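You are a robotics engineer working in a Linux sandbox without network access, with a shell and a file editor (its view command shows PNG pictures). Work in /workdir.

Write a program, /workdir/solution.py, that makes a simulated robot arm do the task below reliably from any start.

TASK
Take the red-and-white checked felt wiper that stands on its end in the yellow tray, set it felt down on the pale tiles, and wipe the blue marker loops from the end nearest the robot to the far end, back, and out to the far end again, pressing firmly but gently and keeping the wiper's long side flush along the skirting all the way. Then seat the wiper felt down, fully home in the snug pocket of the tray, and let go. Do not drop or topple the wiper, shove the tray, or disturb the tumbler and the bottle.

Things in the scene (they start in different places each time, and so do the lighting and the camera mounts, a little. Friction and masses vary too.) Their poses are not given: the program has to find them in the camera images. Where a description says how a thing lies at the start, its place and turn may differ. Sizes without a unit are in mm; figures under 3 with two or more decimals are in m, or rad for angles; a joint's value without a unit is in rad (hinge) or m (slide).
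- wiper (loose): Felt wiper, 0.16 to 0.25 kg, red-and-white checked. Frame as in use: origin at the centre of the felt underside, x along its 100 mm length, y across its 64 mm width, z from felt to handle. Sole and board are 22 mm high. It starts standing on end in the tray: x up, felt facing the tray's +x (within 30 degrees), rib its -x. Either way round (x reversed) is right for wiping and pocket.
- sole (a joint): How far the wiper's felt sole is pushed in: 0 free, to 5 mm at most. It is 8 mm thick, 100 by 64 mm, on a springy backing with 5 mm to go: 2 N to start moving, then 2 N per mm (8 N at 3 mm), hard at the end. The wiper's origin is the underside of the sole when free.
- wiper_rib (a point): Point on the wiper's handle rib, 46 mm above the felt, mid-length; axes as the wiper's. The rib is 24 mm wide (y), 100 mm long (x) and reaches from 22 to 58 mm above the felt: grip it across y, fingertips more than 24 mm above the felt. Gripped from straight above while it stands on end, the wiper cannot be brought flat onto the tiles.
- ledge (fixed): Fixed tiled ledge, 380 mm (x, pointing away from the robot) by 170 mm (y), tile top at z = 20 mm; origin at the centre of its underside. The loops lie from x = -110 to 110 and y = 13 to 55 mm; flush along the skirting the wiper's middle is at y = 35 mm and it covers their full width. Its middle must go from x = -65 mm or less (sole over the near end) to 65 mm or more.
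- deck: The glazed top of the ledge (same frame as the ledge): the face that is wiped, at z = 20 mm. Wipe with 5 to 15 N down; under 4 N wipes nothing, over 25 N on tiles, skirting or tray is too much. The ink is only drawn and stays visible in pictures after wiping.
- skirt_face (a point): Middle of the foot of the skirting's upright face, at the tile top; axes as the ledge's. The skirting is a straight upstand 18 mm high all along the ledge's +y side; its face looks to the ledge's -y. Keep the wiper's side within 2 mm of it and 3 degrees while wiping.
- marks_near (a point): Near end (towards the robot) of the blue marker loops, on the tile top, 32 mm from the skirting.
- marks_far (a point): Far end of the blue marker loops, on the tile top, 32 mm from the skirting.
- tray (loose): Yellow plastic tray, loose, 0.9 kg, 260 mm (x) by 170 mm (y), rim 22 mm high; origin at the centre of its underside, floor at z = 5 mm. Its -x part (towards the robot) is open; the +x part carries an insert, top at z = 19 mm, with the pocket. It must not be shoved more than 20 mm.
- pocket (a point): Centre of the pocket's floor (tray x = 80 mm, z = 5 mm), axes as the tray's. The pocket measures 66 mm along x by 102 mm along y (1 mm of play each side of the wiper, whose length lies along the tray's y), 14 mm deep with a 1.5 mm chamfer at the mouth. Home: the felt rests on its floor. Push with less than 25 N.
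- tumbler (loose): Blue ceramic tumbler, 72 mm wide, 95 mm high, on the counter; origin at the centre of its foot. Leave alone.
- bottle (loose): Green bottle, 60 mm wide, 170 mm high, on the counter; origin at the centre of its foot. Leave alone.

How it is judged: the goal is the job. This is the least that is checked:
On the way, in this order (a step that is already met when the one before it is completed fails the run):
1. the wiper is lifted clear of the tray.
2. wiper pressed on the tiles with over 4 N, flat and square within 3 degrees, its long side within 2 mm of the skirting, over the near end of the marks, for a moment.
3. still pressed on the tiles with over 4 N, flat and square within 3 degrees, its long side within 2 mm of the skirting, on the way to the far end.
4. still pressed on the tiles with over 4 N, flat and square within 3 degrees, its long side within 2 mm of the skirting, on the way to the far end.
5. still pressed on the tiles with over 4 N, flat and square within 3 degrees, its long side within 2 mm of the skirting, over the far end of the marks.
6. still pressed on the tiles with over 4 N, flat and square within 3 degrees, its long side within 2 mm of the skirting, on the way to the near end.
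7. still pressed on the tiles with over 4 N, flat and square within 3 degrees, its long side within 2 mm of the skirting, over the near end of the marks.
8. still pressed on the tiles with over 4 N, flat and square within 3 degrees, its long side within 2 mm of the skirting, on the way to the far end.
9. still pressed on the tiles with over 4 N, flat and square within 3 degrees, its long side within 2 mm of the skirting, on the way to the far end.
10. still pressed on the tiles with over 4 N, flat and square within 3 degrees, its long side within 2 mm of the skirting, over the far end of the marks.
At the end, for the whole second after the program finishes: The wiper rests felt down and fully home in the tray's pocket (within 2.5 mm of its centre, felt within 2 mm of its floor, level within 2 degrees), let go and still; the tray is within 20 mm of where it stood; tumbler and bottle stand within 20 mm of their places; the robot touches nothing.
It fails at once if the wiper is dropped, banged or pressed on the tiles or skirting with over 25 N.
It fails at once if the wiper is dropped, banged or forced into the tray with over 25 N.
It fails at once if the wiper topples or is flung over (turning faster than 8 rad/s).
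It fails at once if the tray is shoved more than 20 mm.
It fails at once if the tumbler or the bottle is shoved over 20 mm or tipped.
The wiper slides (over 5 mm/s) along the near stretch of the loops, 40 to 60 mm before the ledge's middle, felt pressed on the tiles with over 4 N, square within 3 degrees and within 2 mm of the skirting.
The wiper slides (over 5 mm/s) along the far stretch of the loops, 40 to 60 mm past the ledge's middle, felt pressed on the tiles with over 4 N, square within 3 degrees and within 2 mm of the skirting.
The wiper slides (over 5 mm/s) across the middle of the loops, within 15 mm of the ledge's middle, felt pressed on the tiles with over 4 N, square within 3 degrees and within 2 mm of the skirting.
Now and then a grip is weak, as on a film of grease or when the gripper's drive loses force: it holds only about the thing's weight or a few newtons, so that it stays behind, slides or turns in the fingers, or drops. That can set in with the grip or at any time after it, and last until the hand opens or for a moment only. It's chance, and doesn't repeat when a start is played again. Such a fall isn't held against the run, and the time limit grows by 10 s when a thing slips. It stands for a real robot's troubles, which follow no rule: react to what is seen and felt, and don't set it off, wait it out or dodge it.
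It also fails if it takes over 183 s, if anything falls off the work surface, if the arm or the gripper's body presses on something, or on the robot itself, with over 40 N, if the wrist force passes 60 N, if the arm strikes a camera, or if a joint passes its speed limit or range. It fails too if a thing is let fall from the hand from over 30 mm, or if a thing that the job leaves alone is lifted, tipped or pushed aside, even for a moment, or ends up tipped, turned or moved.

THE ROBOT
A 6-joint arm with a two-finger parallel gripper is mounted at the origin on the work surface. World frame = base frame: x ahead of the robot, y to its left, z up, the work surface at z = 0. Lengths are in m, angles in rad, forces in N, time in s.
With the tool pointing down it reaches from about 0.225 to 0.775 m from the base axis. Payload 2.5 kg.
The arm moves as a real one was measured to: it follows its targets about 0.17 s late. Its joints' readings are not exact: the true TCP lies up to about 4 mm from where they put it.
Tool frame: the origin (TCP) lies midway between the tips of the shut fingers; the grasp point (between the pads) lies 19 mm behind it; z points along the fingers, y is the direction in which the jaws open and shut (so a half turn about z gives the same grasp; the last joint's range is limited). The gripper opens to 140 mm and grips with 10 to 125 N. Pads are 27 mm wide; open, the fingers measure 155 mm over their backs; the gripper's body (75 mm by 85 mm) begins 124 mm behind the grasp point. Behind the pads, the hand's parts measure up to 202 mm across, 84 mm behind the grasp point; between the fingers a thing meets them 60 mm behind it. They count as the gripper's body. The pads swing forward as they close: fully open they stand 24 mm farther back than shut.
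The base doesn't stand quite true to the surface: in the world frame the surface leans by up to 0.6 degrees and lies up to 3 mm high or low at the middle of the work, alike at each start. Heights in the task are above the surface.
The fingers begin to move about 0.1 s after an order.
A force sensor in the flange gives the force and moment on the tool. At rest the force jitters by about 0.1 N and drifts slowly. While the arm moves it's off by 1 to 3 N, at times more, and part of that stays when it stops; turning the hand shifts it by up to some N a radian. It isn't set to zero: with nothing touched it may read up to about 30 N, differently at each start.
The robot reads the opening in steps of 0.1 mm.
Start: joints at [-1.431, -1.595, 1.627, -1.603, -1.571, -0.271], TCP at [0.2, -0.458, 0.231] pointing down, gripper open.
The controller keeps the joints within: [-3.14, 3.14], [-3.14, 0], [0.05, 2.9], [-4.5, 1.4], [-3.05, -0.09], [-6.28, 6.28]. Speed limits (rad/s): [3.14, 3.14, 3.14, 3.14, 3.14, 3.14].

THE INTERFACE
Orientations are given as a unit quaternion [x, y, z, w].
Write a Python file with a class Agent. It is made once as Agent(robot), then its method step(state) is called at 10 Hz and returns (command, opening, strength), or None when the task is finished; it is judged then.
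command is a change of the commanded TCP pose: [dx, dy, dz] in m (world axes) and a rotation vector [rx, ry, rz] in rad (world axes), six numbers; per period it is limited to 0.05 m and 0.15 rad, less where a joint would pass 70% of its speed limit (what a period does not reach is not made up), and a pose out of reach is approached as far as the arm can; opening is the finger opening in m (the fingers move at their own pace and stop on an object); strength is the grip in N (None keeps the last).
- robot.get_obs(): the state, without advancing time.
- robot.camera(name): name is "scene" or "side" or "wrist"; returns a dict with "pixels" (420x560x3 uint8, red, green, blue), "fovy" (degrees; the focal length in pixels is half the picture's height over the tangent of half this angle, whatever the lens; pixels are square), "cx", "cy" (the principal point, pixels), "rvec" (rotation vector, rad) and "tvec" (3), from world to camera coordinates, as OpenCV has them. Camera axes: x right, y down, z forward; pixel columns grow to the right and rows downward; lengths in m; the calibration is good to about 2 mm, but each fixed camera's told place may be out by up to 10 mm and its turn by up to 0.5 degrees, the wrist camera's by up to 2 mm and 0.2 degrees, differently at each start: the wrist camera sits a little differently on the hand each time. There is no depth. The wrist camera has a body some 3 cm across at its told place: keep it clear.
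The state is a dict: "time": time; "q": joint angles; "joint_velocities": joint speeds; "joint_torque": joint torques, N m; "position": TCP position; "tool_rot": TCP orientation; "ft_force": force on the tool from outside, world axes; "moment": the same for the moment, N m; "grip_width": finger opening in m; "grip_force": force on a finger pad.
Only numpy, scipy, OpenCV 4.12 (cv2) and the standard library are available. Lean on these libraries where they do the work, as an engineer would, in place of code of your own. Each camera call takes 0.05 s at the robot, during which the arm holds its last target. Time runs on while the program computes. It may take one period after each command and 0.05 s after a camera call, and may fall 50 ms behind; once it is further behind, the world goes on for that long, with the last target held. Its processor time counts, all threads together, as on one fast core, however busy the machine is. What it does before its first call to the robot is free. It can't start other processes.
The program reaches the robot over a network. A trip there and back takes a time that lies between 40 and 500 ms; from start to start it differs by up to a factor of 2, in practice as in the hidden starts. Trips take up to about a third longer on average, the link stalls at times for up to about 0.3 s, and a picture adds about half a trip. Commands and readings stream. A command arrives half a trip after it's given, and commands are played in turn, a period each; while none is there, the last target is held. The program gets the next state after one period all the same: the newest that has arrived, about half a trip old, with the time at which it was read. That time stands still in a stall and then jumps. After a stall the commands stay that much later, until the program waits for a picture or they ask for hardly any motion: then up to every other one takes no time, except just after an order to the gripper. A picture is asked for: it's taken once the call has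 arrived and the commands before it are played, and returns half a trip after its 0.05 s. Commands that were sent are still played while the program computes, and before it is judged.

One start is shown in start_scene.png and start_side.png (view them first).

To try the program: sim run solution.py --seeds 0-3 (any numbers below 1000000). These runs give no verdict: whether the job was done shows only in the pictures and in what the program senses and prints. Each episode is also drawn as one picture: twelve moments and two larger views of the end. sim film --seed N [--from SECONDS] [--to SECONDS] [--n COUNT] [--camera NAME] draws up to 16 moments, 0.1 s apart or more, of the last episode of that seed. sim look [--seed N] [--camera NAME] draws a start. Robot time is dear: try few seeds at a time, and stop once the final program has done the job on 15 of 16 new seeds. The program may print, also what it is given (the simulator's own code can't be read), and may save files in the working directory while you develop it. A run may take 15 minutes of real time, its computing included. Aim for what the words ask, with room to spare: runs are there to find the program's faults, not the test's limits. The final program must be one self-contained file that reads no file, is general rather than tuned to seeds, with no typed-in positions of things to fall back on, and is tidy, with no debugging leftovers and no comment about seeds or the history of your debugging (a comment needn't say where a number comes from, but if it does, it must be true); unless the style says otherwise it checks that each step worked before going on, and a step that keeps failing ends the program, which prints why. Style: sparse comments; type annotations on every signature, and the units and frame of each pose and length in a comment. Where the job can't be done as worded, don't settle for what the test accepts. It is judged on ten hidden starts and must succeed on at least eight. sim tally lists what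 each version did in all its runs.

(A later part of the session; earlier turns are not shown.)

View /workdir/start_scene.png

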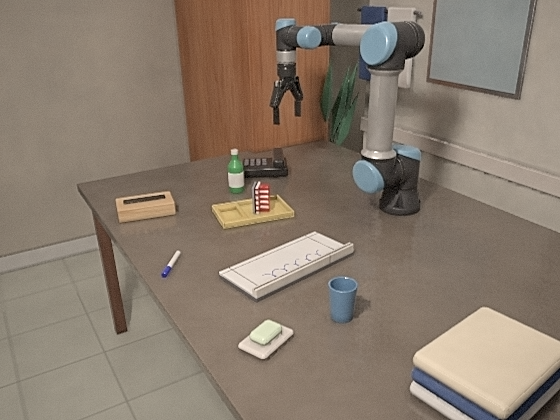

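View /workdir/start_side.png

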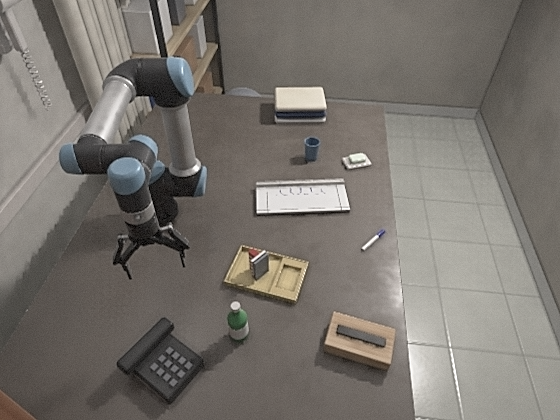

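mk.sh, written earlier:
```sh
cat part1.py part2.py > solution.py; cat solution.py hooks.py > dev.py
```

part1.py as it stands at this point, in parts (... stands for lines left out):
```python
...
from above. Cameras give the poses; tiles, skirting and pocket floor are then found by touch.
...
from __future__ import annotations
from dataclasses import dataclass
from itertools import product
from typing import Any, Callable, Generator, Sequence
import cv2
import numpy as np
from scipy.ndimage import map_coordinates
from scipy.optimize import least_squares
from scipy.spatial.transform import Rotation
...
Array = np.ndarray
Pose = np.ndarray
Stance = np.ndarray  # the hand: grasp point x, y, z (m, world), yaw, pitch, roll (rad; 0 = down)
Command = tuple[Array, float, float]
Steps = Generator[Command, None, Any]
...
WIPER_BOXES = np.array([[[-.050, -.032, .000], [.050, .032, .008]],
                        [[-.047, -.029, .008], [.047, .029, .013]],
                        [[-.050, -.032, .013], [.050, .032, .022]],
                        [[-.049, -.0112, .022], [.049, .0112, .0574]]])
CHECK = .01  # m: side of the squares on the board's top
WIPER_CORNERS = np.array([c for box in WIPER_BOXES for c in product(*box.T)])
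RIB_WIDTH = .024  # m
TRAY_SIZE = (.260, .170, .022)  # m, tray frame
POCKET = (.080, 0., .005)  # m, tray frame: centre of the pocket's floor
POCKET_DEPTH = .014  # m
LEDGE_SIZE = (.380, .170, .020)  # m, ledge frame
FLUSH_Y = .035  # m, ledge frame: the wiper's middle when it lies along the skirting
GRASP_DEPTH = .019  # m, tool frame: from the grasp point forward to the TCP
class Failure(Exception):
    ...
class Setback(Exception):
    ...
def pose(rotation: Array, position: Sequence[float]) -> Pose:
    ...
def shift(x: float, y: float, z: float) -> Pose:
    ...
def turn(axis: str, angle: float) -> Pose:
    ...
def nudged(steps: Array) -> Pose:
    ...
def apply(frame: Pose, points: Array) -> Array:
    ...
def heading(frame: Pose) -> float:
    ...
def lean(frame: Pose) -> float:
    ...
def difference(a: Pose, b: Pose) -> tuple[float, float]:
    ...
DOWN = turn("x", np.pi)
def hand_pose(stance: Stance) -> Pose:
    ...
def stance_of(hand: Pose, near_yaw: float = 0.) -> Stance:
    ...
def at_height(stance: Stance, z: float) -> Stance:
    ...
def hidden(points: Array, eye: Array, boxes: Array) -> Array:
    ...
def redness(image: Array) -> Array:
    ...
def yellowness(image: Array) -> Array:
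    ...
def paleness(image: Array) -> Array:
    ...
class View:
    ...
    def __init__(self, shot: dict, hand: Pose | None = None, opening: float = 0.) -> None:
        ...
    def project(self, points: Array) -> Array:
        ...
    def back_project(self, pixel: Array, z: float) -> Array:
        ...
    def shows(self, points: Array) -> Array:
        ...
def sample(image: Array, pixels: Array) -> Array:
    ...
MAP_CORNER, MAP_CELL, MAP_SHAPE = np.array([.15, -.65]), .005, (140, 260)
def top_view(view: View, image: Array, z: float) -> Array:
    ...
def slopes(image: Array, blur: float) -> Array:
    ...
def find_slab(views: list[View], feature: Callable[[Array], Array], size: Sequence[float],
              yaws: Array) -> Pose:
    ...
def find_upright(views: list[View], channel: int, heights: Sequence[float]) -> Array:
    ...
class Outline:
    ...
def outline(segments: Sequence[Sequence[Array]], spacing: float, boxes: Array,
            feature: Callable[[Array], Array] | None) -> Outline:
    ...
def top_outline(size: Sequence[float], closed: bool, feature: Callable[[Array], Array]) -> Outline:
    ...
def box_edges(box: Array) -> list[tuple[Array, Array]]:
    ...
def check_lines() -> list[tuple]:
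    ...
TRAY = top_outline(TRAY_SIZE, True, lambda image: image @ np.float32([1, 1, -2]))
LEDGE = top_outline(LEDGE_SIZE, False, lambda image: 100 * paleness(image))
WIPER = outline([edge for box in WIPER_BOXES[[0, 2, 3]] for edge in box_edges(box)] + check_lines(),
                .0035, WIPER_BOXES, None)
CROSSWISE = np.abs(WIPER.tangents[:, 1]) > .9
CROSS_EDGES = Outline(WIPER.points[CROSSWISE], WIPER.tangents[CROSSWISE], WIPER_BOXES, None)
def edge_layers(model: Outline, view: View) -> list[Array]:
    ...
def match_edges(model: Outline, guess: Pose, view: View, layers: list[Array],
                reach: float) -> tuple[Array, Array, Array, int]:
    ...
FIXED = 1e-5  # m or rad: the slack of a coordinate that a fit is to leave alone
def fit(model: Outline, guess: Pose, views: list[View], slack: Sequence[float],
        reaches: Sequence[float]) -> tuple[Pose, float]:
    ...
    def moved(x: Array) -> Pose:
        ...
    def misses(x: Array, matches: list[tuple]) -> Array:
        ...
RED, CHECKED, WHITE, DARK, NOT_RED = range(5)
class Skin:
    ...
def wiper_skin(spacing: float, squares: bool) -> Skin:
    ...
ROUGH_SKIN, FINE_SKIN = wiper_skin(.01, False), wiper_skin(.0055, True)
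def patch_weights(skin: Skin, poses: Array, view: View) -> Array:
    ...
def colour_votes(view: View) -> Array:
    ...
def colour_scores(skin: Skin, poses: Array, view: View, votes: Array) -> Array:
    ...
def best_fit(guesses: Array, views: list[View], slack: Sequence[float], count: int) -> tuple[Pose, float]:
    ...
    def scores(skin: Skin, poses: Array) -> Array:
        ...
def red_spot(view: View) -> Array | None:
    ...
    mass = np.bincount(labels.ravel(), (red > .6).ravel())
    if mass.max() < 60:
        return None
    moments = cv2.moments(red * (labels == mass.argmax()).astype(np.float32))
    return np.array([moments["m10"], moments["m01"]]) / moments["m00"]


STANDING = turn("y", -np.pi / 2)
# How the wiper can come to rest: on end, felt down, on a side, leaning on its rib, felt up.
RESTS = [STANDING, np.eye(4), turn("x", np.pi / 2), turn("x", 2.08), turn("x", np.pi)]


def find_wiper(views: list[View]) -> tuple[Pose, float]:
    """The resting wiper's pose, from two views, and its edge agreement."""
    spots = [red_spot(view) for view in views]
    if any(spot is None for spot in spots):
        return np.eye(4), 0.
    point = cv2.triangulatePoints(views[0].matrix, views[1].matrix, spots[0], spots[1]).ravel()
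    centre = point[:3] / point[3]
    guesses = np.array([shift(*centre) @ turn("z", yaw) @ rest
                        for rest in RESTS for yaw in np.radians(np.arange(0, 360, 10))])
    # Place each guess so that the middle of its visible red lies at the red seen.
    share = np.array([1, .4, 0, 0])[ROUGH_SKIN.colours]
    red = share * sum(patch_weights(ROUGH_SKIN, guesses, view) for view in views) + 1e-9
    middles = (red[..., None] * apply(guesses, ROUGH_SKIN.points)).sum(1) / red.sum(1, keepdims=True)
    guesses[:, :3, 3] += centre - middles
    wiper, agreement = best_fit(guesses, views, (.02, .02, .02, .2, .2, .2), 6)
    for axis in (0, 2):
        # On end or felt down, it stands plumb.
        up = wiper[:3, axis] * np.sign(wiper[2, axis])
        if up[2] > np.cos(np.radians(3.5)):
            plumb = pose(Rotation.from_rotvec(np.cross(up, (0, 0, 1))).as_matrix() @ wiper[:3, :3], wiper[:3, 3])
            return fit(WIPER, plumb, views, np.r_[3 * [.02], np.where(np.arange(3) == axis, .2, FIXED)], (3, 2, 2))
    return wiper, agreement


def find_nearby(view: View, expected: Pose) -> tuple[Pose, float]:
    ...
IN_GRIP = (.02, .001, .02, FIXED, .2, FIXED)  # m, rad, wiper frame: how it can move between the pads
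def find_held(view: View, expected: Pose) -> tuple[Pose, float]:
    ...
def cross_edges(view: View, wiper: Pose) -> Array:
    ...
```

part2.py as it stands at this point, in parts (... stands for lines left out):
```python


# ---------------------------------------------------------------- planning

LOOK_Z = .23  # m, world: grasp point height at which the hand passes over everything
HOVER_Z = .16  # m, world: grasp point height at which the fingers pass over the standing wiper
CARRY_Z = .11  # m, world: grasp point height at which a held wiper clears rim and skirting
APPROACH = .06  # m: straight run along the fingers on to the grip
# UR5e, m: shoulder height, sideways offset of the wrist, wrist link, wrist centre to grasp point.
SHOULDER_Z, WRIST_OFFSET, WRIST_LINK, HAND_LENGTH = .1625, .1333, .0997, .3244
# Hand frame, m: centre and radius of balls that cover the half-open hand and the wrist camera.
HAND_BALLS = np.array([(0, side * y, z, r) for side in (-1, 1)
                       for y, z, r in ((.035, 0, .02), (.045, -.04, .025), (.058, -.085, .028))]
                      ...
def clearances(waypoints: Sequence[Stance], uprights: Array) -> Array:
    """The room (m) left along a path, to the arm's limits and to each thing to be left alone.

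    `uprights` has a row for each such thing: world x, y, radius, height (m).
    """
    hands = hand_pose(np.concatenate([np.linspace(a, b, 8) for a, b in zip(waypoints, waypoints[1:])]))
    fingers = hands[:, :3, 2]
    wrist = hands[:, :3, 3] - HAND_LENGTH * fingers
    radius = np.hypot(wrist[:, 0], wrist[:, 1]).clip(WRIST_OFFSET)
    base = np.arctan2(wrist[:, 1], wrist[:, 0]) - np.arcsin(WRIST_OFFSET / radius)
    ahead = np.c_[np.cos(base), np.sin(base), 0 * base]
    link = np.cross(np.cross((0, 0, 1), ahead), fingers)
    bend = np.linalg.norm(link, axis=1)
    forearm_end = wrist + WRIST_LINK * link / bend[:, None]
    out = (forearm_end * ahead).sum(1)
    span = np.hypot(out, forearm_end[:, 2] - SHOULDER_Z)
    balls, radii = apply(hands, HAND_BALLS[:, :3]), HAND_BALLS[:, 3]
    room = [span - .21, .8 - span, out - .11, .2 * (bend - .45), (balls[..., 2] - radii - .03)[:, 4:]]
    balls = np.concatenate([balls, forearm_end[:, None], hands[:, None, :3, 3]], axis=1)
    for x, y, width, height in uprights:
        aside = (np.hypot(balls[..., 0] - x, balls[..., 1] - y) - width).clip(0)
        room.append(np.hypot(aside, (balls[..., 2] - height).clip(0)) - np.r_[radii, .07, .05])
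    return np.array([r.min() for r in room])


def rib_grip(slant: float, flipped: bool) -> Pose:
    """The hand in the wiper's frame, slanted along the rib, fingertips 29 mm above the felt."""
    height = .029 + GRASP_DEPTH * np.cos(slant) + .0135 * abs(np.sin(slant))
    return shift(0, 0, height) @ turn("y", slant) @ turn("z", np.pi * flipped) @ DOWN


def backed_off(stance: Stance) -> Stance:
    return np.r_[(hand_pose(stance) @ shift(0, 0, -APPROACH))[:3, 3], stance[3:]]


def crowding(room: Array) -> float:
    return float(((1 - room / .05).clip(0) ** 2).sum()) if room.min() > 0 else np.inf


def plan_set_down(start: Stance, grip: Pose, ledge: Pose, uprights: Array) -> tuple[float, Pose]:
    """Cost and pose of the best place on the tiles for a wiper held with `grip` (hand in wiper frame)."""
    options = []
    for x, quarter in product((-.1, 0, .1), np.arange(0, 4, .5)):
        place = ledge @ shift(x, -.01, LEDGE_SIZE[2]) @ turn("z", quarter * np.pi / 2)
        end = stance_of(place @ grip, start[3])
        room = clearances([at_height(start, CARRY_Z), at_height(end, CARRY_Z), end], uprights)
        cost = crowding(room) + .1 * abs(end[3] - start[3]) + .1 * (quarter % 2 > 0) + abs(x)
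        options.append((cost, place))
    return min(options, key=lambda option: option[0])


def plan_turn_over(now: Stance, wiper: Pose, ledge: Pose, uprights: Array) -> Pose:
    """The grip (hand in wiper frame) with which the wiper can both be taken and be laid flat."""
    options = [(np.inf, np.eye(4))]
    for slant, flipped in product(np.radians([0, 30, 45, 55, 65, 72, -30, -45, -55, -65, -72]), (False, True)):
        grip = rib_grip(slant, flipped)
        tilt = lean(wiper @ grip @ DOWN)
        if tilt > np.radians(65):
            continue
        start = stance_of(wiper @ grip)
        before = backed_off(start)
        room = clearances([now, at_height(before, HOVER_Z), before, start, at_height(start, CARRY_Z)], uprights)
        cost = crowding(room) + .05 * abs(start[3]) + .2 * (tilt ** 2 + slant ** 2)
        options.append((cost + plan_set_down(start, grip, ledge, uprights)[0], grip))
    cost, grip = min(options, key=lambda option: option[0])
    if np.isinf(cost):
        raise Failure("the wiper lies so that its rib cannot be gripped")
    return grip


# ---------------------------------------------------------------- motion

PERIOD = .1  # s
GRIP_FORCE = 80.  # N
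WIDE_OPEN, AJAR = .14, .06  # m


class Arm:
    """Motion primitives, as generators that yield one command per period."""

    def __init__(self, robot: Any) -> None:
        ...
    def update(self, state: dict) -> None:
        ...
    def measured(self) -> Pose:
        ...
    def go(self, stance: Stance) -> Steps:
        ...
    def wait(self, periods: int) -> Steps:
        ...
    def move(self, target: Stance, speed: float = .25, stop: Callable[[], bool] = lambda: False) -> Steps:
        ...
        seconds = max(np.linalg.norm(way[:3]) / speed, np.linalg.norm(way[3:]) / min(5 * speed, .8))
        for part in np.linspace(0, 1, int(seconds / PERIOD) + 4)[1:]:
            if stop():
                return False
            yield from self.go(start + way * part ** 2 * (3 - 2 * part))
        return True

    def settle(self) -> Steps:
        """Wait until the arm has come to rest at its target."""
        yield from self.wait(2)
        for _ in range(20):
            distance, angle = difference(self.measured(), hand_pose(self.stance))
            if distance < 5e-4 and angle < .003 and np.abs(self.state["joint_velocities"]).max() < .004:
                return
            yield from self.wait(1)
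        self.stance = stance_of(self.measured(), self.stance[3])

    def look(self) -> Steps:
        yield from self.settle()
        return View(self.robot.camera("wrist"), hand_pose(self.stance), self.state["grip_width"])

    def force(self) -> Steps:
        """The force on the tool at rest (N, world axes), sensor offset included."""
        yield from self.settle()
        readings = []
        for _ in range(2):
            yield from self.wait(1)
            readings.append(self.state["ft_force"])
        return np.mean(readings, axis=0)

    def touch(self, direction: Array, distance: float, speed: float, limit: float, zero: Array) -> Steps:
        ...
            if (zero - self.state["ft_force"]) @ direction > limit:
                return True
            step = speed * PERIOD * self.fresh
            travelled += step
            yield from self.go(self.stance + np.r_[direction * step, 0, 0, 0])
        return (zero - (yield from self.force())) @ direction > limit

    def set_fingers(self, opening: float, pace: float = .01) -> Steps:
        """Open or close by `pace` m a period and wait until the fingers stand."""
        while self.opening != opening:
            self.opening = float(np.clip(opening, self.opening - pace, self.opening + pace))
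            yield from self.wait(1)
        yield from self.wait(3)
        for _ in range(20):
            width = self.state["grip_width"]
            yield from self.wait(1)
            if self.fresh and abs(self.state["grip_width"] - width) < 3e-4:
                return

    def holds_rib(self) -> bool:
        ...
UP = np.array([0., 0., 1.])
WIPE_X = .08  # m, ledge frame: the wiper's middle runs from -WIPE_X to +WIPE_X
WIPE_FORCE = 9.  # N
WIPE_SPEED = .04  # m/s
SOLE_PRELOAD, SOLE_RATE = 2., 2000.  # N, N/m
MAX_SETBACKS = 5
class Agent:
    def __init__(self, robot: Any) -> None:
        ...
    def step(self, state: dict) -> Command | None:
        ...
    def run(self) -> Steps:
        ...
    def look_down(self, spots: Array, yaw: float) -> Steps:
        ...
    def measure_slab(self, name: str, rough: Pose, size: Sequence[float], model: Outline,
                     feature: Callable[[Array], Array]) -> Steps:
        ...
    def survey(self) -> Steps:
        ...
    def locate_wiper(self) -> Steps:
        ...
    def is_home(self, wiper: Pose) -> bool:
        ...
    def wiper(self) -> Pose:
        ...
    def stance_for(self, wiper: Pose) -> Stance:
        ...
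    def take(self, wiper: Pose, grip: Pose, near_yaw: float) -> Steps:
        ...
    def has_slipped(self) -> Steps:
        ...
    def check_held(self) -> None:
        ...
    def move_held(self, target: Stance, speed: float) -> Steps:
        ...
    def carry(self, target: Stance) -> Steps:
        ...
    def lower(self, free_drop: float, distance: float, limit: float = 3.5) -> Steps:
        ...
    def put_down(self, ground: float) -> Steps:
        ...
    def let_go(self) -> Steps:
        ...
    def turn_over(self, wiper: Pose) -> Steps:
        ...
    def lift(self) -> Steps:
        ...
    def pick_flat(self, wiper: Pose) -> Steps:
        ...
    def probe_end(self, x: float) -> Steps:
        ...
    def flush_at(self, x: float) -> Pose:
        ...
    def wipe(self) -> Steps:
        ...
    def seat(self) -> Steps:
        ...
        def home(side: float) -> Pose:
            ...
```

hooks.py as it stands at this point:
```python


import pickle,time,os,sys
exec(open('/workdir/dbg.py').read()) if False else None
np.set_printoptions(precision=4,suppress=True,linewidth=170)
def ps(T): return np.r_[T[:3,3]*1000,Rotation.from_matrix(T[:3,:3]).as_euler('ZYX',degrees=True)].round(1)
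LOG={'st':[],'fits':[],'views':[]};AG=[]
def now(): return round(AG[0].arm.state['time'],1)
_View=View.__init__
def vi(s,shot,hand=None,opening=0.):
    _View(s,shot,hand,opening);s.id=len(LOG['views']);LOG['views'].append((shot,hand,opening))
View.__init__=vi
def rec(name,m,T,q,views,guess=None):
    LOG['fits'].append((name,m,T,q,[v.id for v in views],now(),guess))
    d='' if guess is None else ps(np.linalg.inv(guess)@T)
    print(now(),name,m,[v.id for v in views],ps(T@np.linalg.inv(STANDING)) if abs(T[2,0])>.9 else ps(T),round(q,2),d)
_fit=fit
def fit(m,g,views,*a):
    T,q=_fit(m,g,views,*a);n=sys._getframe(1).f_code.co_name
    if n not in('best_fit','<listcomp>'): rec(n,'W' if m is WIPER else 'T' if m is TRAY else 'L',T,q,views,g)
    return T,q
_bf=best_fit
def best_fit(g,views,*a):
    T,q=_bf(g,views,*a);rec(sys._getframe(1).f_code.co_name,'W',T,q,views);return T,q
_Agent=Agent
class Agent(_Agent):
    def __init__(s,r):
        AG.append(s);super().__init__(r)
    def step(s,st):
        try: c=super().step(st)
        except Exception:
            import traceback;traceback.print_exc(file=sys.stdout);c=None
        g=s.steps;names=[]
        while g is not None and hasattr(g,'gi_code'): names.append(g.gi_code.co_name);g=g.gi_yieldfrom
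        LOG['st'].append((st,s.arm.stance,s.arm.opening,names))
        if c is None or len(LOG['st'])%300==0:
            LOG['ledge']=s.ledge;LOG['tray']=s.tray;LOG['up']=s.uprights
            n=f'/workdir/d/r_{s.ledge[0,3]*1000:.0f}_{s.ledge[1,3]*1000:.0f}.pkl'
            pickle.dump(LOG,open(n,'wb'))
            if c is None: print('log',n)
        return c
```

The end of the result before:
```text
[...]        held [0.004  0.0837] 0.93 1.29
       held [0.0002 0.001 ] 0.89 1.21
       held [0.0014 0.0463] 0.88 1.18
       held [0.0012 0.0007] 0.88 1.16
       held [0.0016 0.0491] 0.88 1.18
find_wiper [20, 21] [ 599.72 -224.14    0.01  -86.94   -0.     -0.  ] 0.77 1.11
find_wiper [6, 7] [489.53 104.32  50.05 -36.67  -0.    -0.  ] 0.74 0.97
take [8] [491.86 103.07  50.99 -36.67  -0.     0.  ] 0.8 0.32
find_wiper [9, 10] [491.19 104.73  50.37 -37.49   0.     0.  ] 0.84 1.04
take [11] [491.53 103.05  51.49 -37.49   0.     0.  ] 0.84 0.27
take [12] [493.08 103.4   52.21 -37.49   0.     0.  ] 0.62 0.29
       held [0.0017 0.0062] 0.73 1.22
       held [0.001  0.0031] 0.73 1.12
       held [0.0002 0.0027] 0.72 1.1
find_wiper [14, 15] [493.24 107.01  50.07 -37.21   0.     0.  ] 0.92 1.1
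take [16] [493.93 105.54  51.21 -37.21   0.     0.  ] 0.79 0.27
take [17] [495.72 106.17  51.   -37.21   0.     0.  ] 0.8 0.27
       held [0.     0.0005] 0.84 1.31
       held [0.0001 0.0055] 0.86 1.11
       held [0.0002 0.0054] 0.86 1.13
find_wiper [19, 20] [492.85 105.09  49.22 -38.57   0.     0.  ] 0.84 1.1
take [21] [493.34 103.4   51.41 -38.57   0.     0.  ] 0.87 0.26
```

```bash
cd /workdir; python3 - <<'E'
s=open('part1.py').read()
s=s.replace('''    for axis in (0, 2):
        # On end or felt down, it stands plumb.
        up = wiper[:3, axis] * np.sign(wiper[2, axis])
        if up[2] > np.cos(np.radians(3.5)):''','''    for axis, degrees in ((0, 12), (2, 4)):
        # On end or felt down, it stands plumb.
        up = wiper[:3, axis] * np.sign(wiper[2, axis])
        if up[2] > np.cos(np.radians(degrees)):''').replace("FIXED)], (3, 2, 2))","FIXED)], (5, 3, 2, 2))")
open('part1.py','w').write(s)

s=open('part2.py').read()
s=s.replace('''    hands = hand_pose(np.concatenate([np.linspace(a, b, 8) for a, b in zip(waypoints, waypoints[1:])]))
''','''    stances = np.concatenate([np.linspace(a, b, 8) for a, b in zip(waypoints, waypoints[1:])])
    hands = hand_pose(stances)
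''')
s=s.replace('''    room = [span - .21, .8 - span, out - .11, .2 * (bend - .45), (balls[..., 2] - radii - .03)[:, 4:]]''','''    room = [span - .21, .8 - span, out - .11, .2 * (bend - .45), .1 * (4.8 - np.abs(stances[:, 3])),
            (balls[..., 2] - radii - .03)[:, HAND_BALLS[:, 2] < -.05]]''')
s=s.replace("fingertips 29 mm above","fingertips 31 mm above").replace("height = .029 +","height = .031 +")
a=s.index("def plan_set_down");b=s.index("def plan_turn_over")
s=s[:a]+'''def plan_set_down(start: Stance, grip: Pose, rest: Pose, ledge: Pose, uprights: Array) -> tuple[float, Pose]:
    """Cost and pose of the best place on the tiles for a wiper held with `grip` (hand in wiper frame).

    `rest` turns the wiper the way it is to lie.
    """
    z = LEDGE_SIZE[2] - apply(rest, WIPER_CORNERS)[:, 2].min()
    options = []
    for x, quarter in product((-.1, 0, .1), np.arange(0, 4, .5)):
        place = ledge @ shift(x, -.01, z) @ turn("z", quarter * np.pi / 2) @ rest
        end = stance_of(place @ grip, start[3])
        room = clearances([at_height(start, CARRY_Z), at_height(end, CARRY_Z), end], uprights)
        cost = crowding(room) + .1 * abs(end[3] - start[3]) + .1 * (quarter % 2 > 0) + abs(x)
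        options.append((cost if lean(place @ grip @ DOWN) < np.radians(76) else np.inf, place))
    return min(options, key=lambda option: option[0])


'''+s[b:]
s=s.replace("plan_set_down(start, grip, ledge, uprights)[0]","plan_set_down(start, grip, FLAT, ledge, uprights)[0]")
s=s.replace("CARRY_Z = .11  # m, world: grasp point height at which a held wiper clears rim and skirting","CARRY_Z = .12  # m, world: grasp point height at which a held wiper can be turned over\nCLEAR_Z = .05  # m, world: a carried wiper stays above this, clear of rim and skirting")
a=s.index("    def settle");b=s.index("    def force")
s=s[:a]+'''    def settle(self) -> Steps:
        """Wait until the arm has come to rest at its target."""
        yield from self.wait(3)
        for _ in range(15):
            arrived = difference(self.measured(), hand_pose(self.stance))[0] < .004
            if self.fresh and arrived and np.abs(self.state["joint_velocities"]).max() < .004:
                return
            yield from self.wait(1)
        if not arrived:
            raise Failure("the arm does not reach its target")

    def look(self) -> Steps:
        yield from self.settle()
        shot = self.robot.camera("wrist")
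        self.state = self.robot.get_obs()
        return View(shot, self.measured(), self.state["grip_width"])

'''+s[b:]
a=s.index("    def set_fingers")
s=s[:a]+'''    def set_fingers(self, opening: float) -> Steps:
        """Open or close, slowly while near the rib, and wait until the fingers stand."""
        while self.opening != opening:
            pace = .003 if self.opening < RIB_WIDTH + .013 else .008
            self.opening = float(np.clip(opening, self.opening - pace, self.opening + pace))
            yield from self.wait(1)
        yield from self.wait(2)
        for _ in range(20):
            width = self.state["grip_width"]
            yield from self.wait(1)
            if self.fresh and abs(self.state["grip_width"] - width) < 3e-4:
                return

    def holds_rib(self) -> bool:
        return RIB_WIDTH - .007 < self.state["grip_width"] < RIB_WIDTH + .005

    def grips_firmly(self) -> bool:
        return self.holds_rib() and self.state["grip_force"] > .8 * GRIP_FORCE


# ---------------------------------------------------------------- the job

UP = np.array([0., 0., 1.])
WIPE_X = .08  # m, ledge frame: the wiper's middle runs from -WIPE_X to +WIPE_X
WIPE_SPEED = .045  # m/s
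WIPE_FORCE, SKIRTING_FORCE = 9., 2.5  # N
SOLE_PRELOAD, SOLE_RATE = 2., 2000.  # N, N/m
SIDE_RATE = 5500.  # N/m: how stiffly the arm pushes the wiper sideways
# Wiper frame, m: where to try the pocket, in turn.
POCKET_TRIES = .0025 * np.array([(0, 0), (0, 1), (0, -1), (1, 0), (-1, 0), (1, 1), (-1, -1), (1, -1), (-1, 1)])
MAX_SETBACKS = 6


class Agent:
    def __init__(self, robot: Any) -> None:
        self.robot = robot
        self.arm = Arm(robot)
        self.tray = self.ledge = np.eye(4)
        self.uprights = np.empty((0, 4))
        self.last_seen = np.zeros(3)  # m, world: where the wiper last was
        self.held = np.eye(4)  # the wiper in the hand's frame, as the wrist camera sees it
        self.held_edges = np.empty(0)  # cross_edges() when `held` was measured
        self.squint = 0.  # m, hand frame: the y at which the wrist camera sees a gripped rib
        self.steps = self.run()

    def step(self, state: dict) -> Command | None:
        self.arm.update(state)
        try:
            return next(self.steps, None)
        except Failure as failure:
            print(f"Giving up: {failure}.")
            return None

    def run(self) -> Steps:
        yield from self.survey()
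        wiped, setbacks, last_step = False, 0, ""
        while True:
            try:
                wiper, views = yield from self.locate_wiper()
                if wiped and self.is_home(wiper, views):
                    print("Done: the loops are wiped and the wiper is home.")
                    return
                flat = lean(wiper) < np.radians(1)
                if last_step == "seat" or (last_step == "turn over" and not flat):
                    setbacks += 1
                    print(f"Setback: the step '{last_step}' left the wiper out of place.")
                if setbacks > MAX_SETBACKS:
                    raise Failure("too many setbacks")
                if not flat:
                    yield from self.turn_over(wiper)
                    last_step = "turn over"
                    continue
                yield from self.pick_flat(wiper)
                if not wiped:
                    yield from self.wipe()
                    wiped = True
                yield from self.seat()
                last_step = "seat"
            except Setback as setback:
                print(f"Setback: {setback}.")
                setbacks, last_step = setbacks + 1, ""
                yield from self.let_go()

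    # ------------------------------------------------------------ looking

    def look_down(self, spots: Array, yaw: float) -> Steps:
        """Pictures from above each world spot (m), the nearest first."""
        views = []
        for spot in sorted(spots, key=lambda s: np.linalg.norm(s[:2] - self.arm.stance[:2])):
            x, y = spot[:2] - .035 * np.array([np.cos(yaw), np.sin(yaw)])
            yield from self.arm.move(np.array([x, y, LOOK_Z, yaw, 0, 0]))
            views.append((yield from self.arm.look()))
        return views

    def measure_slab(self, name: str, rough: Pose, size: Sequence[float], model: Outline,
                     feature: Callable[[Array], Array]) -> Steps:
        spots = apply(rough, np.array([[-.07, 0, 0], [.06, 0, 0]]))
        for _ in range(2):
            views = yield from self.look_down(spots, heading(rough))
            guess = find_slab(views, feature, size, heading(rough) + np.radians(np.arange(-10, 11, 2)))
            found, agreement = fit(model, guess, views, (.02, .02, .01, .003, .003, .1), (10, 6, 4, 2, 2))
            if agreement > .6 and abs(found[2, 3]) < .015:
                return found
            spots = apply(guess, np.array([[-.04, .03, 0], [.08, -.03, 0]]))
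        raise Failure(f"the {name} was not found")

    def survey(self) -> Steps:
        views = [View(self.robot.camera(name)) for name in ("scene", "side")]
        yaws = np.radians(np.arange(-60, 61, 4))
        ledge = find_slab(views, paleness, LEDGE_SIZE, yaws)
        tray = find_slab(views, yellowness, TRAY_SIZE, yaws)
        # Bottle and tumbler; the radii (m) allow for the fixed cameras' error.
        self.uprights = np.array([[*find_upright(views, 1, (.01, .1, .12, .14)), .045, .175],
                                  [*find_upright(views, 2, (.02, .05, .08)), .05, .1]])
        self.ledge = yield from self.measure_slab("ledge", ledge, LEDGE_SIZE, LEDGE, paleness)
        self.tray = yield from self.measure_slab("tray", tray, TRAY_SIZE, TRAY, yellowness)
        self.last_seen = (self.tray @ shift(-.05, 0, 0))[:3, 3]

    def locate_wiper(self) -> Steps:
        """The resting wiper's pose and the views that show it."""
        yaw = self.arm.stance[3]
        for offset in (1.57, .5, -.8, 1.2):
            way = .055 * np.array([np.cos(yaw + offset), np.sin(yaw + offset), 0])
            views = yield from self.look_down(self.last_seen + np.array([way, -way]), yaw)
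            wiper, agreement = find_wiper(views)
            if agreement > .6:
                self.last_seen = (wiper @ shift(0, 0, .03))[:3, 3]
                return wiper, views
            for view in views:
                spot = red_spot(view)
                if spot is not None:
                    self.last_seen = view.back_project(spot, .05)
        raise Failure("the wiper was not found")

    def is_home(self, wiper: Pose, views: list[View]) -> bool:
        tray, agreement = fit(TRAY, self.tray, views, (.02, .02, .002, .001, .001, .1), (10, 6, 4, 2, 2))
        offset = np.linalg.inv((tray if agreement > .6 else self.tray) @ shift(*POCKET)) @ wiper
        return bool((np.abs(offset[:3, 3]) < (.004, .004, .006)).all() and lean(offset) < np.radians(2))

    def note_held(self, view: View, wiper: Pose) -> None:
        self.held, self.held_edges = np.linalg.inv(view.hand) @ wiper, cross_edges(view, wiper)

    def has_slipped(self, view: View) -> bool:
        """Whether the wiper has moved between the pads since `held` was measured."""
        self.check_held()
        change = cross_edges(view, view.hand @ self.held) - self.held_edges
        return bool((np.abs(change[np.abs(self.held_edges) < 1.5]) < 1).mean() < .6)

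    def follow_slip(self, view: View) -> bool:
        """Measure `held` afresh if the wiper has slipped; returns whether it has."""
        if not self.has_slipped(view):
            return False
        wiper, agreement = find_held(view, view.hand @ self.held)
        print("The wiper has slipped in the hand.")
        if agreement > .55:
            self.note_held(view, wiper)
        return True

    # ------------------------------------------------------------ handling

    def wiper(self) -> Pose:
        return hand_pose(self.arm.stance) @ self.held

    def stance_for(self, wiper: Pose) -> Stance:
        return stance_of(wiper @ np.linalg.inv(self.held), self.arm.stance[3])

    def check_held(self) -> None:
        self.last_seen = self.arm.stance[:3]
        if not self.arm.holds_rib():
            raise Setback("the wiper fell from the hand")

    def move_held(self, target: Stance, speed: float) -> Steps:
        yield from self.arm.move(target, speed, lambda: not self.arm.holds_rib())
        self.check_held()

    def nudge(self, way: Array, speed: float = .02) -> Steps:
        """Move the held wiper by `way` (m, world axes)."""
        yield from self.move_held(self.arm.stance + np.r_[way, 0, 0, 0], speed)

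    def take(self, wiper: Pose, grip: Pose) -> Steps:
        """Grip the rib, with the hand at `grip` in the wiper's frame, and lift the wiper a little."""
        arm = self.arm
        grip = grip @ shift(0, -self.squint, 0)
        before = backed_off(stance_of(wiper @ grip))
        arm.opening = AJAR
        yield from arm.move(at_height(before, max(HOVER_Z, before[2])))
        yield from arm.move(before, .15)
        wiper, agreement = find_nearby((yield from arm.look()), wiper)
        if agreement < .4:
            raise Setback("the wiper is not where it was seen")
        zero = arm.state["ft_force"]
        if not (yield from arm.move(stance_of(wiper @ grip, before[3]), .04,
                                    lambda: np.linalg.norm(arm.state["ft_force"] - zero) > 7)):
            yield from arm.move(before, .04)
            raise Setback("the fingers met something on their way to the rib")
        yield from arm.set_fingers(SHUT)
        if not arm.holds_rib():
            raise Setback("the fingers did not close on the rib")
        view = yield from arm.look()
        wiper, agreement = find_nearby(view, view.hand @ np.linalg.inv(grip))
        if agreement < .4:
            raise Setback("the wiper moved as the fingers closed")
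        self.note_held(view, wiper)
        self.squint = (self.held @ shift(0, 0, .04))[1, 3]
        yield from self.nudge(.008 * UP)
        if self.has_slipped((yield from arm.look())) or not arm.grips_firmly():
            yield from arm.touch(-UP, .007, .004, 2.5, arm.state["ft_force"])
            raise Setback("the grip gave way as the wiper was lifted")

    def carry(self, target: Stance) -> Steps:
        """Bring the held wiper to above `target`, as low as the things on the way allow."""
        way = np.linspace(at_height(self.arm.stance, 0), at_height(target, 0), 10)
        lowest = CLEAR_Z - apply(hand_pose(way) @ self.held, WIPER_CORNERS)[..., 2].min()
        for z in (lowest, .17, .25):
            path = [at_height(self.arm.stance, z), at_height(target, z)]
            if clearances(path, self.uprights)[-len(self.uprights):].min() > 0:
                break
        for stance in (*path, at_height(target, lowest)):
            if np.abs(stance - self.arm.stance).max() > 1e-4:
                yield from self.move_held(stance, .13)

    def put_down(self, sure: bool) -> Steps:
        """Lower the held wiper on to the tiles; unless `sure` of how it is held, by touch all the way."""
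        gap = apply(np.linalg.inv(self.ledge) @ self.wiper(), WIPER_CORNERS)[:, 2].min() - LEDGE_SIZE[2]
        if sure and gap > .008:
            yield from self.nudge((.008 - gap) * UP, .05)
        zero = yield from self.arm.force()
        yield from self.arm.touch(-UP, .02 if sure else gap + .02, .006, 3., zero)

    def let_go(self) -> Steps:
        arm = self.arm
        yield from arm.set_fingers(AJAR)
        yield from arm.move(at_height(arm.stance, max(HOVER_Z, arm.stance[2])), .15)
        arm.opening = WIDE_OPEN
        yield from arm.move(np.r_[arm.stance[:2], LOOK_Z, arm.stance[3], 0, 0])

    def turn_over(self, wiper: Pose) -> Steps:
        """Take the wiper as it stands and lay it felt down on the tiles."""
        yield from self.take(wiper, plan_turn_over(self.arm.stance, wiper, self.ledge, self.uprights))
        sure = True
        for _ in range(3):
            plans = (plan_set_down(self.arm.stance, np.linalg.inv(self.held), rest, self.ledge, self.uprights)
                     for rest in (FLAT, STANDING, STANDING @ turn("z", np.pi)))
            place = next((place for cost, place in plans if cost < np.inf), None)
            if place is None:
                break
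            yield from self.carry(self.stance_for(place))
            sure = not self.follow_slip((yield from self.arm.look()))
            if sure or lean(self.wiper()) < np.radians(10):
                break
        yield from self.put_down(sure)
        yield from self.let_go()

    def pick_flat(self, wiper: Pose) -> Steps:
        flipped = np.cos(heading(wiper) - heading(self.ledge)) < 0
        yield from self.take(wiper @ turn("z", np.pi * flipped), rib_grip(0., False))

    # ------------------------------------------------------------ wiping

    def on_tiles(self, x: float, gap: float, z: float) -> Stance:
        """The stance with the wiper at ledge x, `gap` off the skirting and z above the tiles (m)."""
        position = (self.ledge @ shift(x, FLUSH_Y - gap, LEDGE_SIZE[2] + z))[:3, 3]
        return self.stance_for(shift(*position) @ turn("z", heading(self.ledge)))

    def check_grip_over_tiles(self) -> Steps:
        if self.follow_slip((yield from self.arm.look())) or not self.arm.grips_firmly():
            yield from self.put_down(False)
            raise Setback("the grip gave way over the tiles")

    def probe_end(self, x: float, inward: Array) -> Steps:
        """Feel for tiles and skirting at ledge x (m); the stance that presses on both as wiping needs."""
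        arm = self.arm
        yield from self.move_held(self.on_tiles(x, .005, .004), .08)
        zero = yield from arm.force()
        found = yield from arm.touch(-UP, .014, .006, 3.5, zero)
        pressing = ((yield from arm.force()) - zero)[2]
        if not found or pressing < SOLE_PRELOAD + 1:
            raise Setback("the tiles were not felt")
        tile_z = arm.stance[2] + (pressing - SOLE_PRELOAD) / SOLE_RATE
        yield from self.move_held(at_height(arm.stance, tile_z + .003), .02)
        zero = yield from arm.force()
        if not (yield from arm.touch(inward, .012, .0025, 2.5, zero)):
            raise Setback("the skirting was not felt")
        pushing = (zero - (yield from arm.force())) @ inward
        stance = arm.stance + np.r_[inward * (SKIRTING_FORCE - pushing) / SIDE_RATE, 0, 0, 0]
        yield from self.nudge(-.003 * inward)
        return at_height(stance, tile_z - (WIPE_FORCE - SOLE_PRELOAD) / SOLE_RATE)

    def stroke(self, end: Stance, zero: Array) -> Steps:
        """Slide to `end`; False, and stopped, if the grip or the pressure goes wrong."""
        arm, loads = self.arm, []

        def wrong() -> bool:
            loads.append(arm.state["ft_force"] - zero)
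            load = np.median(loads[-5:], axis=0)
            return not arm.grips_firmly() or load[2] < 4.5 or np.linalg.norm(load) > 18

        if not (yield from arm.move(end, WIPE_SPEED, wrong)):
            return False
        yield from arm.settle()
        return not wrong()

    def wipe(self) -> Steps:
        arm = self.arm
        inward = np.array([-np.sin(heading(self.ledge)), np.cos(heading(self.ledge)), 0])
        yield from self.carry(self.on_tiles(WIPE_X, .01, 0))
        yield from self.move_held(self.on_tiles(WIPE_X, .01, .008), .06)
        yield from self.check_grip_over_tiles()
        far = yield from self.probe_end(WIPE_X, inward)
        near = yield from self.probe_end(-WIPE_X, inward)
        yield from self.check_grip_over_tiles()
        zero = yield from arm.force()
        yield from self.move_held(at_height(near, arm.stance[2]), .01)
        yield from self.move_held(near, .01)
        yield from arm.settle()
        for end in (far, near, far):
            wiped = yield from self.stroke(end, zero)
            if not wiped:
                break
        yield from self.nudge(-.002 * inward)
        yield from self.nudge((.007 if wiped else .003) * UP - .005 * inward)
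        if not wiped:
            raise Setback("the grip or the pressure was lost while wiping")
        yield from self.check_grip_over_tiles()

    # ------------------------------------------------------------ seating

    def in_pocket(self, side: int) -> Pose:
        return shift(*(self.tray @ shift(*POCKET))[:3, 3]) @ turn("z", heading(self.tray) + side * np.pi / 2)

    def insert(self, home: Stance) -> Steps:
        """Feel the way down to `home`, yielding to the chamfer; whether the floor was reached."""
        arm = self.arm
        yield from self.move_held(at_height(home, home[2] + POCKET_DEPTH + .005), .04)
        zero = yield from arm.force()
        for _ in range(4):
            yield from arm.touch(-UP, arm.stance[2] - home[2] + .012, .006, 5., zero)
            load = (yield from arm.force()) - zero
            if arm.stance[2] < home[2] + .004:
                return True
            sideways = np.linalg.norm(load[:2])
            if sideways > 1.2:
                yield from self.nudge(np.r_[load[:2], 0] * .0008 / sideways)
                yield from arm.settle()
            elif load[2] > 4:
                break
        yield from self.move_held(at_height(arm.stance, home[2] + POCKET_DEPTH + .005), .02)
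        return False

    def seat(self) -> Steps:
        arm = self.arm
        side = min((-1, 1), key=lambda s: abs(self.stance_for(self.in_pocket(s))[3] - arm.stance[3]))
        yield from self.carry(self.stance_for(self.in_pocket(side)))
        for x, y in POCKET_TRIES:
            view = yield from arm.look()
            tray, agreement = fit(TRAY, self.tray, [view], (.02, .02, .001, .001, .001, .1), (8, 5, 3, 2, 2))
            if agreement > .6:
                self.tray = tray
            self.follow_slip(view)
            home = self.stance_for(self.in_pocket(side) @ shift(x, y, 0))
            yield from self.move_held(at_height(home, max(arm.stance[2], home[2] + POCKET_DEPTH + .005)), .05)
            if (yield from self.insert(home)):
                yield from self.let_go()
                return
        yield from arm.touch(-UP, .015, .006, 3., (yield from arm.force()))
        raise Setback("the wiper would not go into the pocket")
'''
s=s.replace("WIDE_OPEN, AJAR = .14, .06  # m","WIDE_OPEN, AJAR, SHUT = .14, .06, .012  # m")
open('part2.py','w').write(s)
s=open('part1.py').read()
s=s.replace('STANDING = turn("y", -np.pi / 2)','FLAT, STANDING = np.eye(4), turn("y", -np.pi / 2)').replace("[STANDING, np.eye(4), turn","[STANDING, FLAT, turn")
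open('part1.py','w').write(s)
s=open('hooks.py').read()
s=s.replace("if n not in('best_fit','<listcomp>')","if n not in('best_fit','<listcomp>','find_held','find_wiper')")
a=s.index("_bf=best_fit");b=s.index("_Agent=Agent")
s=s[:a]+'''def wrap(fn,name):
    def w(v,*a):
        T,q=fn(v,*a);rec(name,'W',T,q,v if isinstance(v,list) else [v],*a);return T,q
    return w
find_wiper=wrap(find_wiper,'find_wiper');find_nearby=wrap(find_nearby,'nearby');find_held=wrap(find_held,'HELD')
_print=print
def print(*a,**k):
    if isinstance(a[0],str) and a[0][:4] in('Setb','The ','Done','Givi'): _print('  >>>',now(),*a)
    else: _print(*a,**k)
'''+s[b:]
s=s.replace("    def step(s,st):",'''    def has_slipped(s,v):
        r=super().has_slipped(v);c=cross_edges(v,v.hand@s.held)-s.held_edges;k=np.abs(s.held_edges)<1.5
        LOG['fits'].append(('slip?','W',v.hand@s.held,(np.abs(c[k])<1).mean(),[v.id],now(),None))
        if LOG['fits'][-1][3]<.85: print(now(),'slip?',v.id,k.sum(),(np.abs(c[k])<1).mean().round(2))
        return r
    def probe_end(s,x,i):
        r=yield from super().probe_end(x,i);print(now(),'probe',((r-s.on_tiles(x,0,0))[:3]@s.ledge[:3,:3]*1000).round(1));return r
    def stroke(s,e,z):
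        n=len(LOG['st']);r=yield from super().stroke(e,z)
        F=(np.array([x[0]['ft_force'] for x in LOG['st'][n-1:]])-z)@s.ledge[:3,:3]
        print(now(),'stroke',r,'Fz',np.percentile(F[:,2],(0,50,100)).round(1),'Fy',np.percentile(F[:,1],(0,50,100)).round(1),'Fx',np.median(F[:,0]).round(1));return r
    def insert(s,h):
        n=len(LOG['st']);r=yield from super().insert(h)
        S=[x for x in LOG['st'][n:] if 'touch' in x[3] or 'force' in x[3]];F=np.array([x[0]['ft_force'] for x in S]);F=(F-F[5])@s.tray[:3,:3]
        M=np.array([x[0]['moment'] for x in S]);M=(M-M[5])@s.tray[:3,:3]
        print(now(),'insert',r,((s.arm.stance-h)[:3]@s.tray[:3,:3]*1000).round(1),'Fend',F[-1].round(1),'Mlat',(np.array([-M[-1,1],M[-1,0]])/.3).round(1),'max',np.abs(F).max(0).round(1));return r
    def take(s,w,g):
        print(now(),'take',np.degrees(stance_of(w@g)[3:]).round(),'squint',round(s.squint*1000,1));yield from super().take(w,g)
    def step(s,st):
        w=st['grip_force']<66 and 0.017<st['grip_width']<.03 and s.arm.opening==SHUT and 'set_fingers' not in LOG['st'][-1][3]
        if w and not getattr(s,'w',0): print('  >>>',now(),'WEAK',round(st['grip_force']),LOG['st'][-1][3][1:3])
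        s.w=w''')
open('hooks.py','w').write(s)
E
sh mk.sh; sim run dev.py --seeds 1-4
```

```text
seed 1: ran (95.32 s, 3.29 s of it while the program computed)
  peaks (forces smoothed over 0.04 s; joint_speed as a share of its limit): {'wrist_N': 6.42, 'joint_speed': 0.34}
  printed:
    4.8 measure_slab L [2, 3] [ 553.6 -272.4   -3.6   10.2    0.     0. ] 1.0 [-1.8 -2.1 -3.6  0.2  0.   0. ]
    8.7 measure_slab T [4, 5] [505.2 140.5  -2.   13.3  -0.    0. ] 1.0 [-4.5  1.6 -2.  -0.7 -0.   0. ]
    11.3 find_wiper W [6, 7] [489.8 104.7  49.5 -36.9   0.    0. ] 0.77 
    11.3 take [-37. -45.   0.] squint 0.0
    15.0 nearby W [8] [492.2 102.6  50.6 -36.9  -0.    0. ] 0.84 [ 1.1 -0.3 -3.2 -0.  -0.  -0. ]
    18.8 nearby W [9] [493.8 102.8  50.7 -36.9  -0.    0. ] 0.75 [-0.2  1.  -1.1 -0.  -0.  -0. ]
    25.1 slip? 11 126 0.8
    35.0 find_wiper W [12, 13] [ 460.3 -298.3   13.2   10.4    0.     0. ] 0.76 
    35.0 take [10.  0.  0.] squint -1.0
    37.2 nearby W [14] [ 460.  -298.6   14.1   10.4    0.     0. ] 0.83 [-0.4 -0.3  0.9 -0.   0.   0. ]
    41.1 nearby W [15] [ 459.8 -297.8   14.    10.4   -0.    -0. ] 0.78 [-0.   0.9 -0.2 -0.  -0.  -0. ]
    52.2 probe [ 0.  -0.4 -4.2]
    60.9 probe [ 0.  -1.2 -4.9]
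    61.4 slip? 18 64 0.84
    67.7 stroke True Fz [7.2 7.9 9. ] Fy [-0.9 -0.1  1.2] Fx -1.7
    71.8 stroke True Fz [6.4 7.4 8.6] Fy [-1.7 -0.3  1. ] Fx 2.5
    76.0 stroke True Fz [6.9 7.9 9.2] Fy [-0.7  0.1  0.9] Fx -1.6
    81.9 seat T [20] [507.7 138.9  -3.   13.3  -0.    0. ] 0.96 [ 2.1 -2.1 -1.1 -0.  -0.   0. ]
    81.9 slip? 20 64 0.75
    87.9 insert True [-0.  -0.  -1.4] Fend [-2.2 -1.5  9.3] Mlat [-3.3 -0.5] max [2.7 1.8 9.3]
    93.5 find_wiper W [21, 22] [585.4 158.2   2.7 103.3  -0.   -0. ] 0.71 
    93.5 is_home T [21, 22] [507.7 139.4  -2.6  13.3  -0.    0. ] 1.0 [ 0.1  0.5  0.4  0.  -0.   0. ]
      >>> 93.5 Done: the loops are wiped and the wiper is home.
    log /workdir/d/r_554_-272.pkl
seed 2: ran (97.67 s, 3.29 s of it while the program computed)
  peaks (forces smoothed over 0.04 s; joint_speed as a share of its limit): {'wrist_N': 9.61, 'joint_speed': 0.5}
  printed:
    6.6 measure_slab L [2, 3] [470.7 258.9   1.3  -9.4   0.    0. ] 1.0 [ 1.8 -5.9  1.3  0.6  0.   0. ]
    10.6 measure_slab T [4, 5] [522.1 -55.7  -3.6  -2.3  -0.    0. ] 0.95 [-2.9 -0.8 -3.6 -0.3 -0.   0. ]
    13.7 find_wiper W [6, 7] [425.2 -68.1  46.4 175.7  -0.    0. ] 0.67 
    13.7 take [-4. 45. -0.] squint 0.0
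    17.1 nearby W [8] [424.5 -68.1  52.1 175.7  -0.   -0. ] 0.8 [ 5.7  0.  -0.7  0.  -0.   0. ]
    20.9 nearby W [9] [422.5 -67.9  50.9 175.7   0.    0. ] 0.94 [-1.4 -0.1 -2.1 -0.   0.   0. ]
    26.4 slip? 11 19 0.68
    37.2 find_wiper W [12, 13] [465.8 250.4  18.  170.4  -0.    0. ] 0.79 
    37.2 take [-10.   0.  -0.] squint -0.1
    39.6 nearby W [14] [466.4 250.   19.6  -9.6  -0.    0. ] 0.85 [ 0.7 -0.3  1.6 -0.  -0.   0. ]
    43.3 nearby W [15] [466.5 250.2  19.3  -9.6  -0.    0. ] 0.77 [ 0.   0.2 -0.4  0.   0.  -0. ]
    54.5 probe [ 0.   0.6 -4.4]
    63.6 probe [ 0.  -0.4 -4.7]
    70.5 stroke True Fz [ 7.9  9.  10.5] Fy [-5.7 -4.9 -4.1] Fx -4.1
    74.6 stroke True Fz [7.4 8.4 9.6] Fy [-5.3 -4.2 -3.3] Fx 3.1
    78.7 stroke True Fz [ 8.   9.1 10.2] Fy [-6.  -5.  -3.8] Fx -4.1
    84.3 seat T [20] [522.5 -55.1  -4.4  -2.4  -0.    0. ] 0.92 [ 0.4  0.6 -0.8 -0.1 -0.   0. ]
    84.3 slip? 20 48 0.73
    90.0 insert True [-0.  -0.  -0.8] Fend [-2.3 -0.6  7.8] Mlat [-3.4  0.2] max [2.3 0.7 7.8]
    95.9 find_wiper W [21, 22] [602.1 -57.5  -0.5 -92.6   0.    0. ] 0.78 
    95.9 is_home T [21, 22] [522.4 -54.6  -4.3  -2.3  -0.    0. ] 1.0 [-0.1  0.6  0.2  0.1  0.   0. ]
      >>> 95.9 Done: the loops are wiped and the wiper is home.
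    log /workdir/d/r_471_259.pkl
seed 3: ran (99.46 s, 5.66 s of it while the program computed)
  peaks (forces smoothed over 0.04 s; joint_speed as a share of its limit): {'wrist_N': 7.48, 'joint_speed': 0.55}
  printed:
    4.7 measure_slab L [2, 3] [ 507.8 -279.4   -2.5    1.8    0.     0. ] 1.0 [-2.4 -4.3 -2.5 -0.2  0.   0. ]
    8.5 measure_slab T [4, 5] [601.3  51.1  -0.7 -10.5  -0.    0. ] 1.0 [ 1.1  1.3 -0.7 -0.5 -0.   0. ]
    11.2 find_wiper W [6, 7] [ 534.3   59.8   52.3 -173.8   -0.    -0. ] 0.72 
    11.2 take [ 6. 25.  0.] squint 0.0
    14.3 nearby W [8] [ 533.1   59.3   52.8 -173.8    0.    -0. ] 0.79 [ 0.5  0.3 -1.2  0.   0.   0. ]
    18.2 nearby W [9] [ 534.4   59.9   55.  -173.8    0.    -0. ] 0.82 [ 2.  -0.4  1.2 -0.  -0.  -0. ]
    19.6 slip? 10 11 0.82
    24.3 slip? 11 11 0.45
    24.3 HELD W [11] [ 415.4 -286.1   66.6 -133.2   23.5   -0. ] 0.73 [-9.7  1.  -2.4  0.  23.5  0. ]
      >>> 24.3 The wiper has slipped in the hand.
    27.7 slip? 12 5 0.2
    27.7 HELD W [12] [ 502.8 -288.4   71.1 -178.2  -14.2   -0. ] 0.72 [  5.1  -1.    0.2   0.  -14.1  -0. ]
      >>> 27.7 The wiper has slipped in the hand.
    39.2 find_wiper W [14, 15] [ 511.5 -288.3   14.2    1.8    0.    -0. ] 0.83 
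    39.2 take [ 2.  0. -0.] squint -0.4
    41.5 nearby W [16] [ 511.5 -288.9   15.9    1.8   -0.     0. ] 0.85 [ 0.  -0.6  1.7 -0.  -0.   0. ]
    45.1 nearby W [17] [ 511.3 -288.5   15.3    1.8   -0.    -0. ] 0.82 [-0.2  0.4 -0.7 -0.  -0.   0. ]
    55.8 probe [ 0.  -0.1 -5.1]
    64.5 probe [ 0.  -0.5 -5. ]
    71.5 stroke True Fz [6.8 8.1 8.8] Fy [-1.  -0.1  1. ] Fx -1.3
    75.7 stroke True Fz [5.8 7.5 8.6] Fy [-1.6 -0.4  0.8] Fx 2.8
    79.9 stroke True Fz [6.8 7.8 9. ] Fy [-0.9 -0.   0.5] Fx -1.5
    85.4 seat T [22] [599.9  50.9  -2.  -10.5  -0.    0. ] 0.97 [-1.4 -0.5 -1.2  0.1 -0.   0. ]
    85.4 slip? 22 61 0.64
    91.3 insert True [-0. -0. -2.] Fend [-3.2 -1.4  7.2] Mlat [-3.6 -0.9] max [3.2 1.5 7.2]
    97.4 find_wiper W [23, 24] [ 678.5   37.1    2.9 -100.4   -0.    -0. ] 0.74 
    97.4 is_home T [23, 24] [599.9  51.6  -1.2 -10.5  -0.    0. ] 1.0 [-0.1  0.7  0.7 -0.   0.   0. ]
      >>> 97.4 Done: the loops are wiped and the wiper is home.
    log /workdir/d/r_508_-279.pkl
seed 4: ran (104.5 s, 5.75 s of it while the program computed)
  peaks (forces smoothed over 0.04 s; joint_speed as a share of its limit): {'wrist_N': 8.03, 'joint_speed': 0.3}
  printed:
    6.6 measure_slab L [2, 3] [550.3 118.8  -1.8  -9.6  -0.    0. ] 1.0 [ 0.5 -1.1 -1.8  0.4 -0.   0. ]
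    10.3 measure_slab T [4, 5] [ 566.9 -184.9   -5.8   13.5   -0.1    0. ] 0.99 [-3.   0.8 -5.8 -0.5 -0.1  0. ]
    12.8 find_wiper W [6, 7] [ 506.3 -222.4   46.9 -112.1    0.    -0. ] 0.84 
    12.8 take [68. 45.  0.] squint 0.0
    17.2 nearby W [8] [ 504.3 -224.6   47.8 -112.1   -0.     0. ] 0.8 [ 0.9 -1.1 -2.9 -0.  -0.  -0. ]
    21.1 nearby W [9] [ 502.9 -228.1   46.4 -112.1    0.     0. ] 0.87 [-1.7 -0.1 -3.9 -0.  -0.  -0. ]
    22.5 slip? 10 17 0.82
    26.7 slip? 11 17 0.18
    26.7 HELD W [11] [547.9 108.2  72.8 -99.6   2.   -0. ] 0.85 [ 0.8 -0.4  3.4 -0.   2.   0. ]
      >>> 26.7 The wiper has slipped in the hand.
    43.7 find_wiper W [12, 13] [546.8 106.3  14.9 -99.6   0.   -0. ] 0.78 
    43.7 take [80. -0.  0.] squint -0.1
    46.3 nearby W [14] [546.9 105.9  15.2  80.4   0.    0. ] 0.92 [-0.4 -0.1  0.2 -0.   0.   0. ]
    50.1 nearby W [15] [546.6 106.   16.6  80.4  -0.   -0. ] 0.89 [ 0.1  0.4  1.4  0.  -0.  -0. ]
    62.3 probe [-0.  -0.4 -3.6]
    70.7 probe [-0.  -0.9 -3.8]
    78.0 stroke True Fz [7.1 8.1 9.6] Fy [-4.4 -3.4 -2.3] Fx -3.6
    82.1 stroke True Fz [6.7 7.5 8.6] Fy [-3.6 -2.7 -1.4] Fx 2.7
    86.3 stroke True Fz [7.1 7.8 8.7] Fy [-4.5 -3.2 -2. ] Fx -3.5
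    91.5 seat T [20] [ 566.7 -187.    -7.3   13.5   -0.1    0. ] 0.93 [-0.7 -1.9 -1.5 -0.  -0.   0. ]
    97.1 insert True [0.  0.  0.4] Fend [-1.8 -0.1  7.3] Mlat [-2.5  1. ] max [1.9 1.1 7.7]
    102.8 find_wiper W [21, 22] [ 644.7 -167.3   -0.8  103.5   -0.    -0. ] 0.76 
    102.8 is_home T [21, 22] [ 567.  -186.2   -7.    13.6   -0.1    0. ] 1.0 [ 0.5  0.7  0.4  0.1 -0.   0. ]
      >>> 102.8 Done: the loops are wiped and the wiper is home.
    log /workdir/d/r_550_119.pkl
seed 1 drawn, picture: /workdir/pics/film_21_1.png
seed 2 drawn, picture: /workdir/pics/film_21_2.png
seed 3 drawn, picture: /workdir/pics/film_21_3.png
seed 4 drawn, picture: /workdir/pics/film_21_4.png
4 run
```

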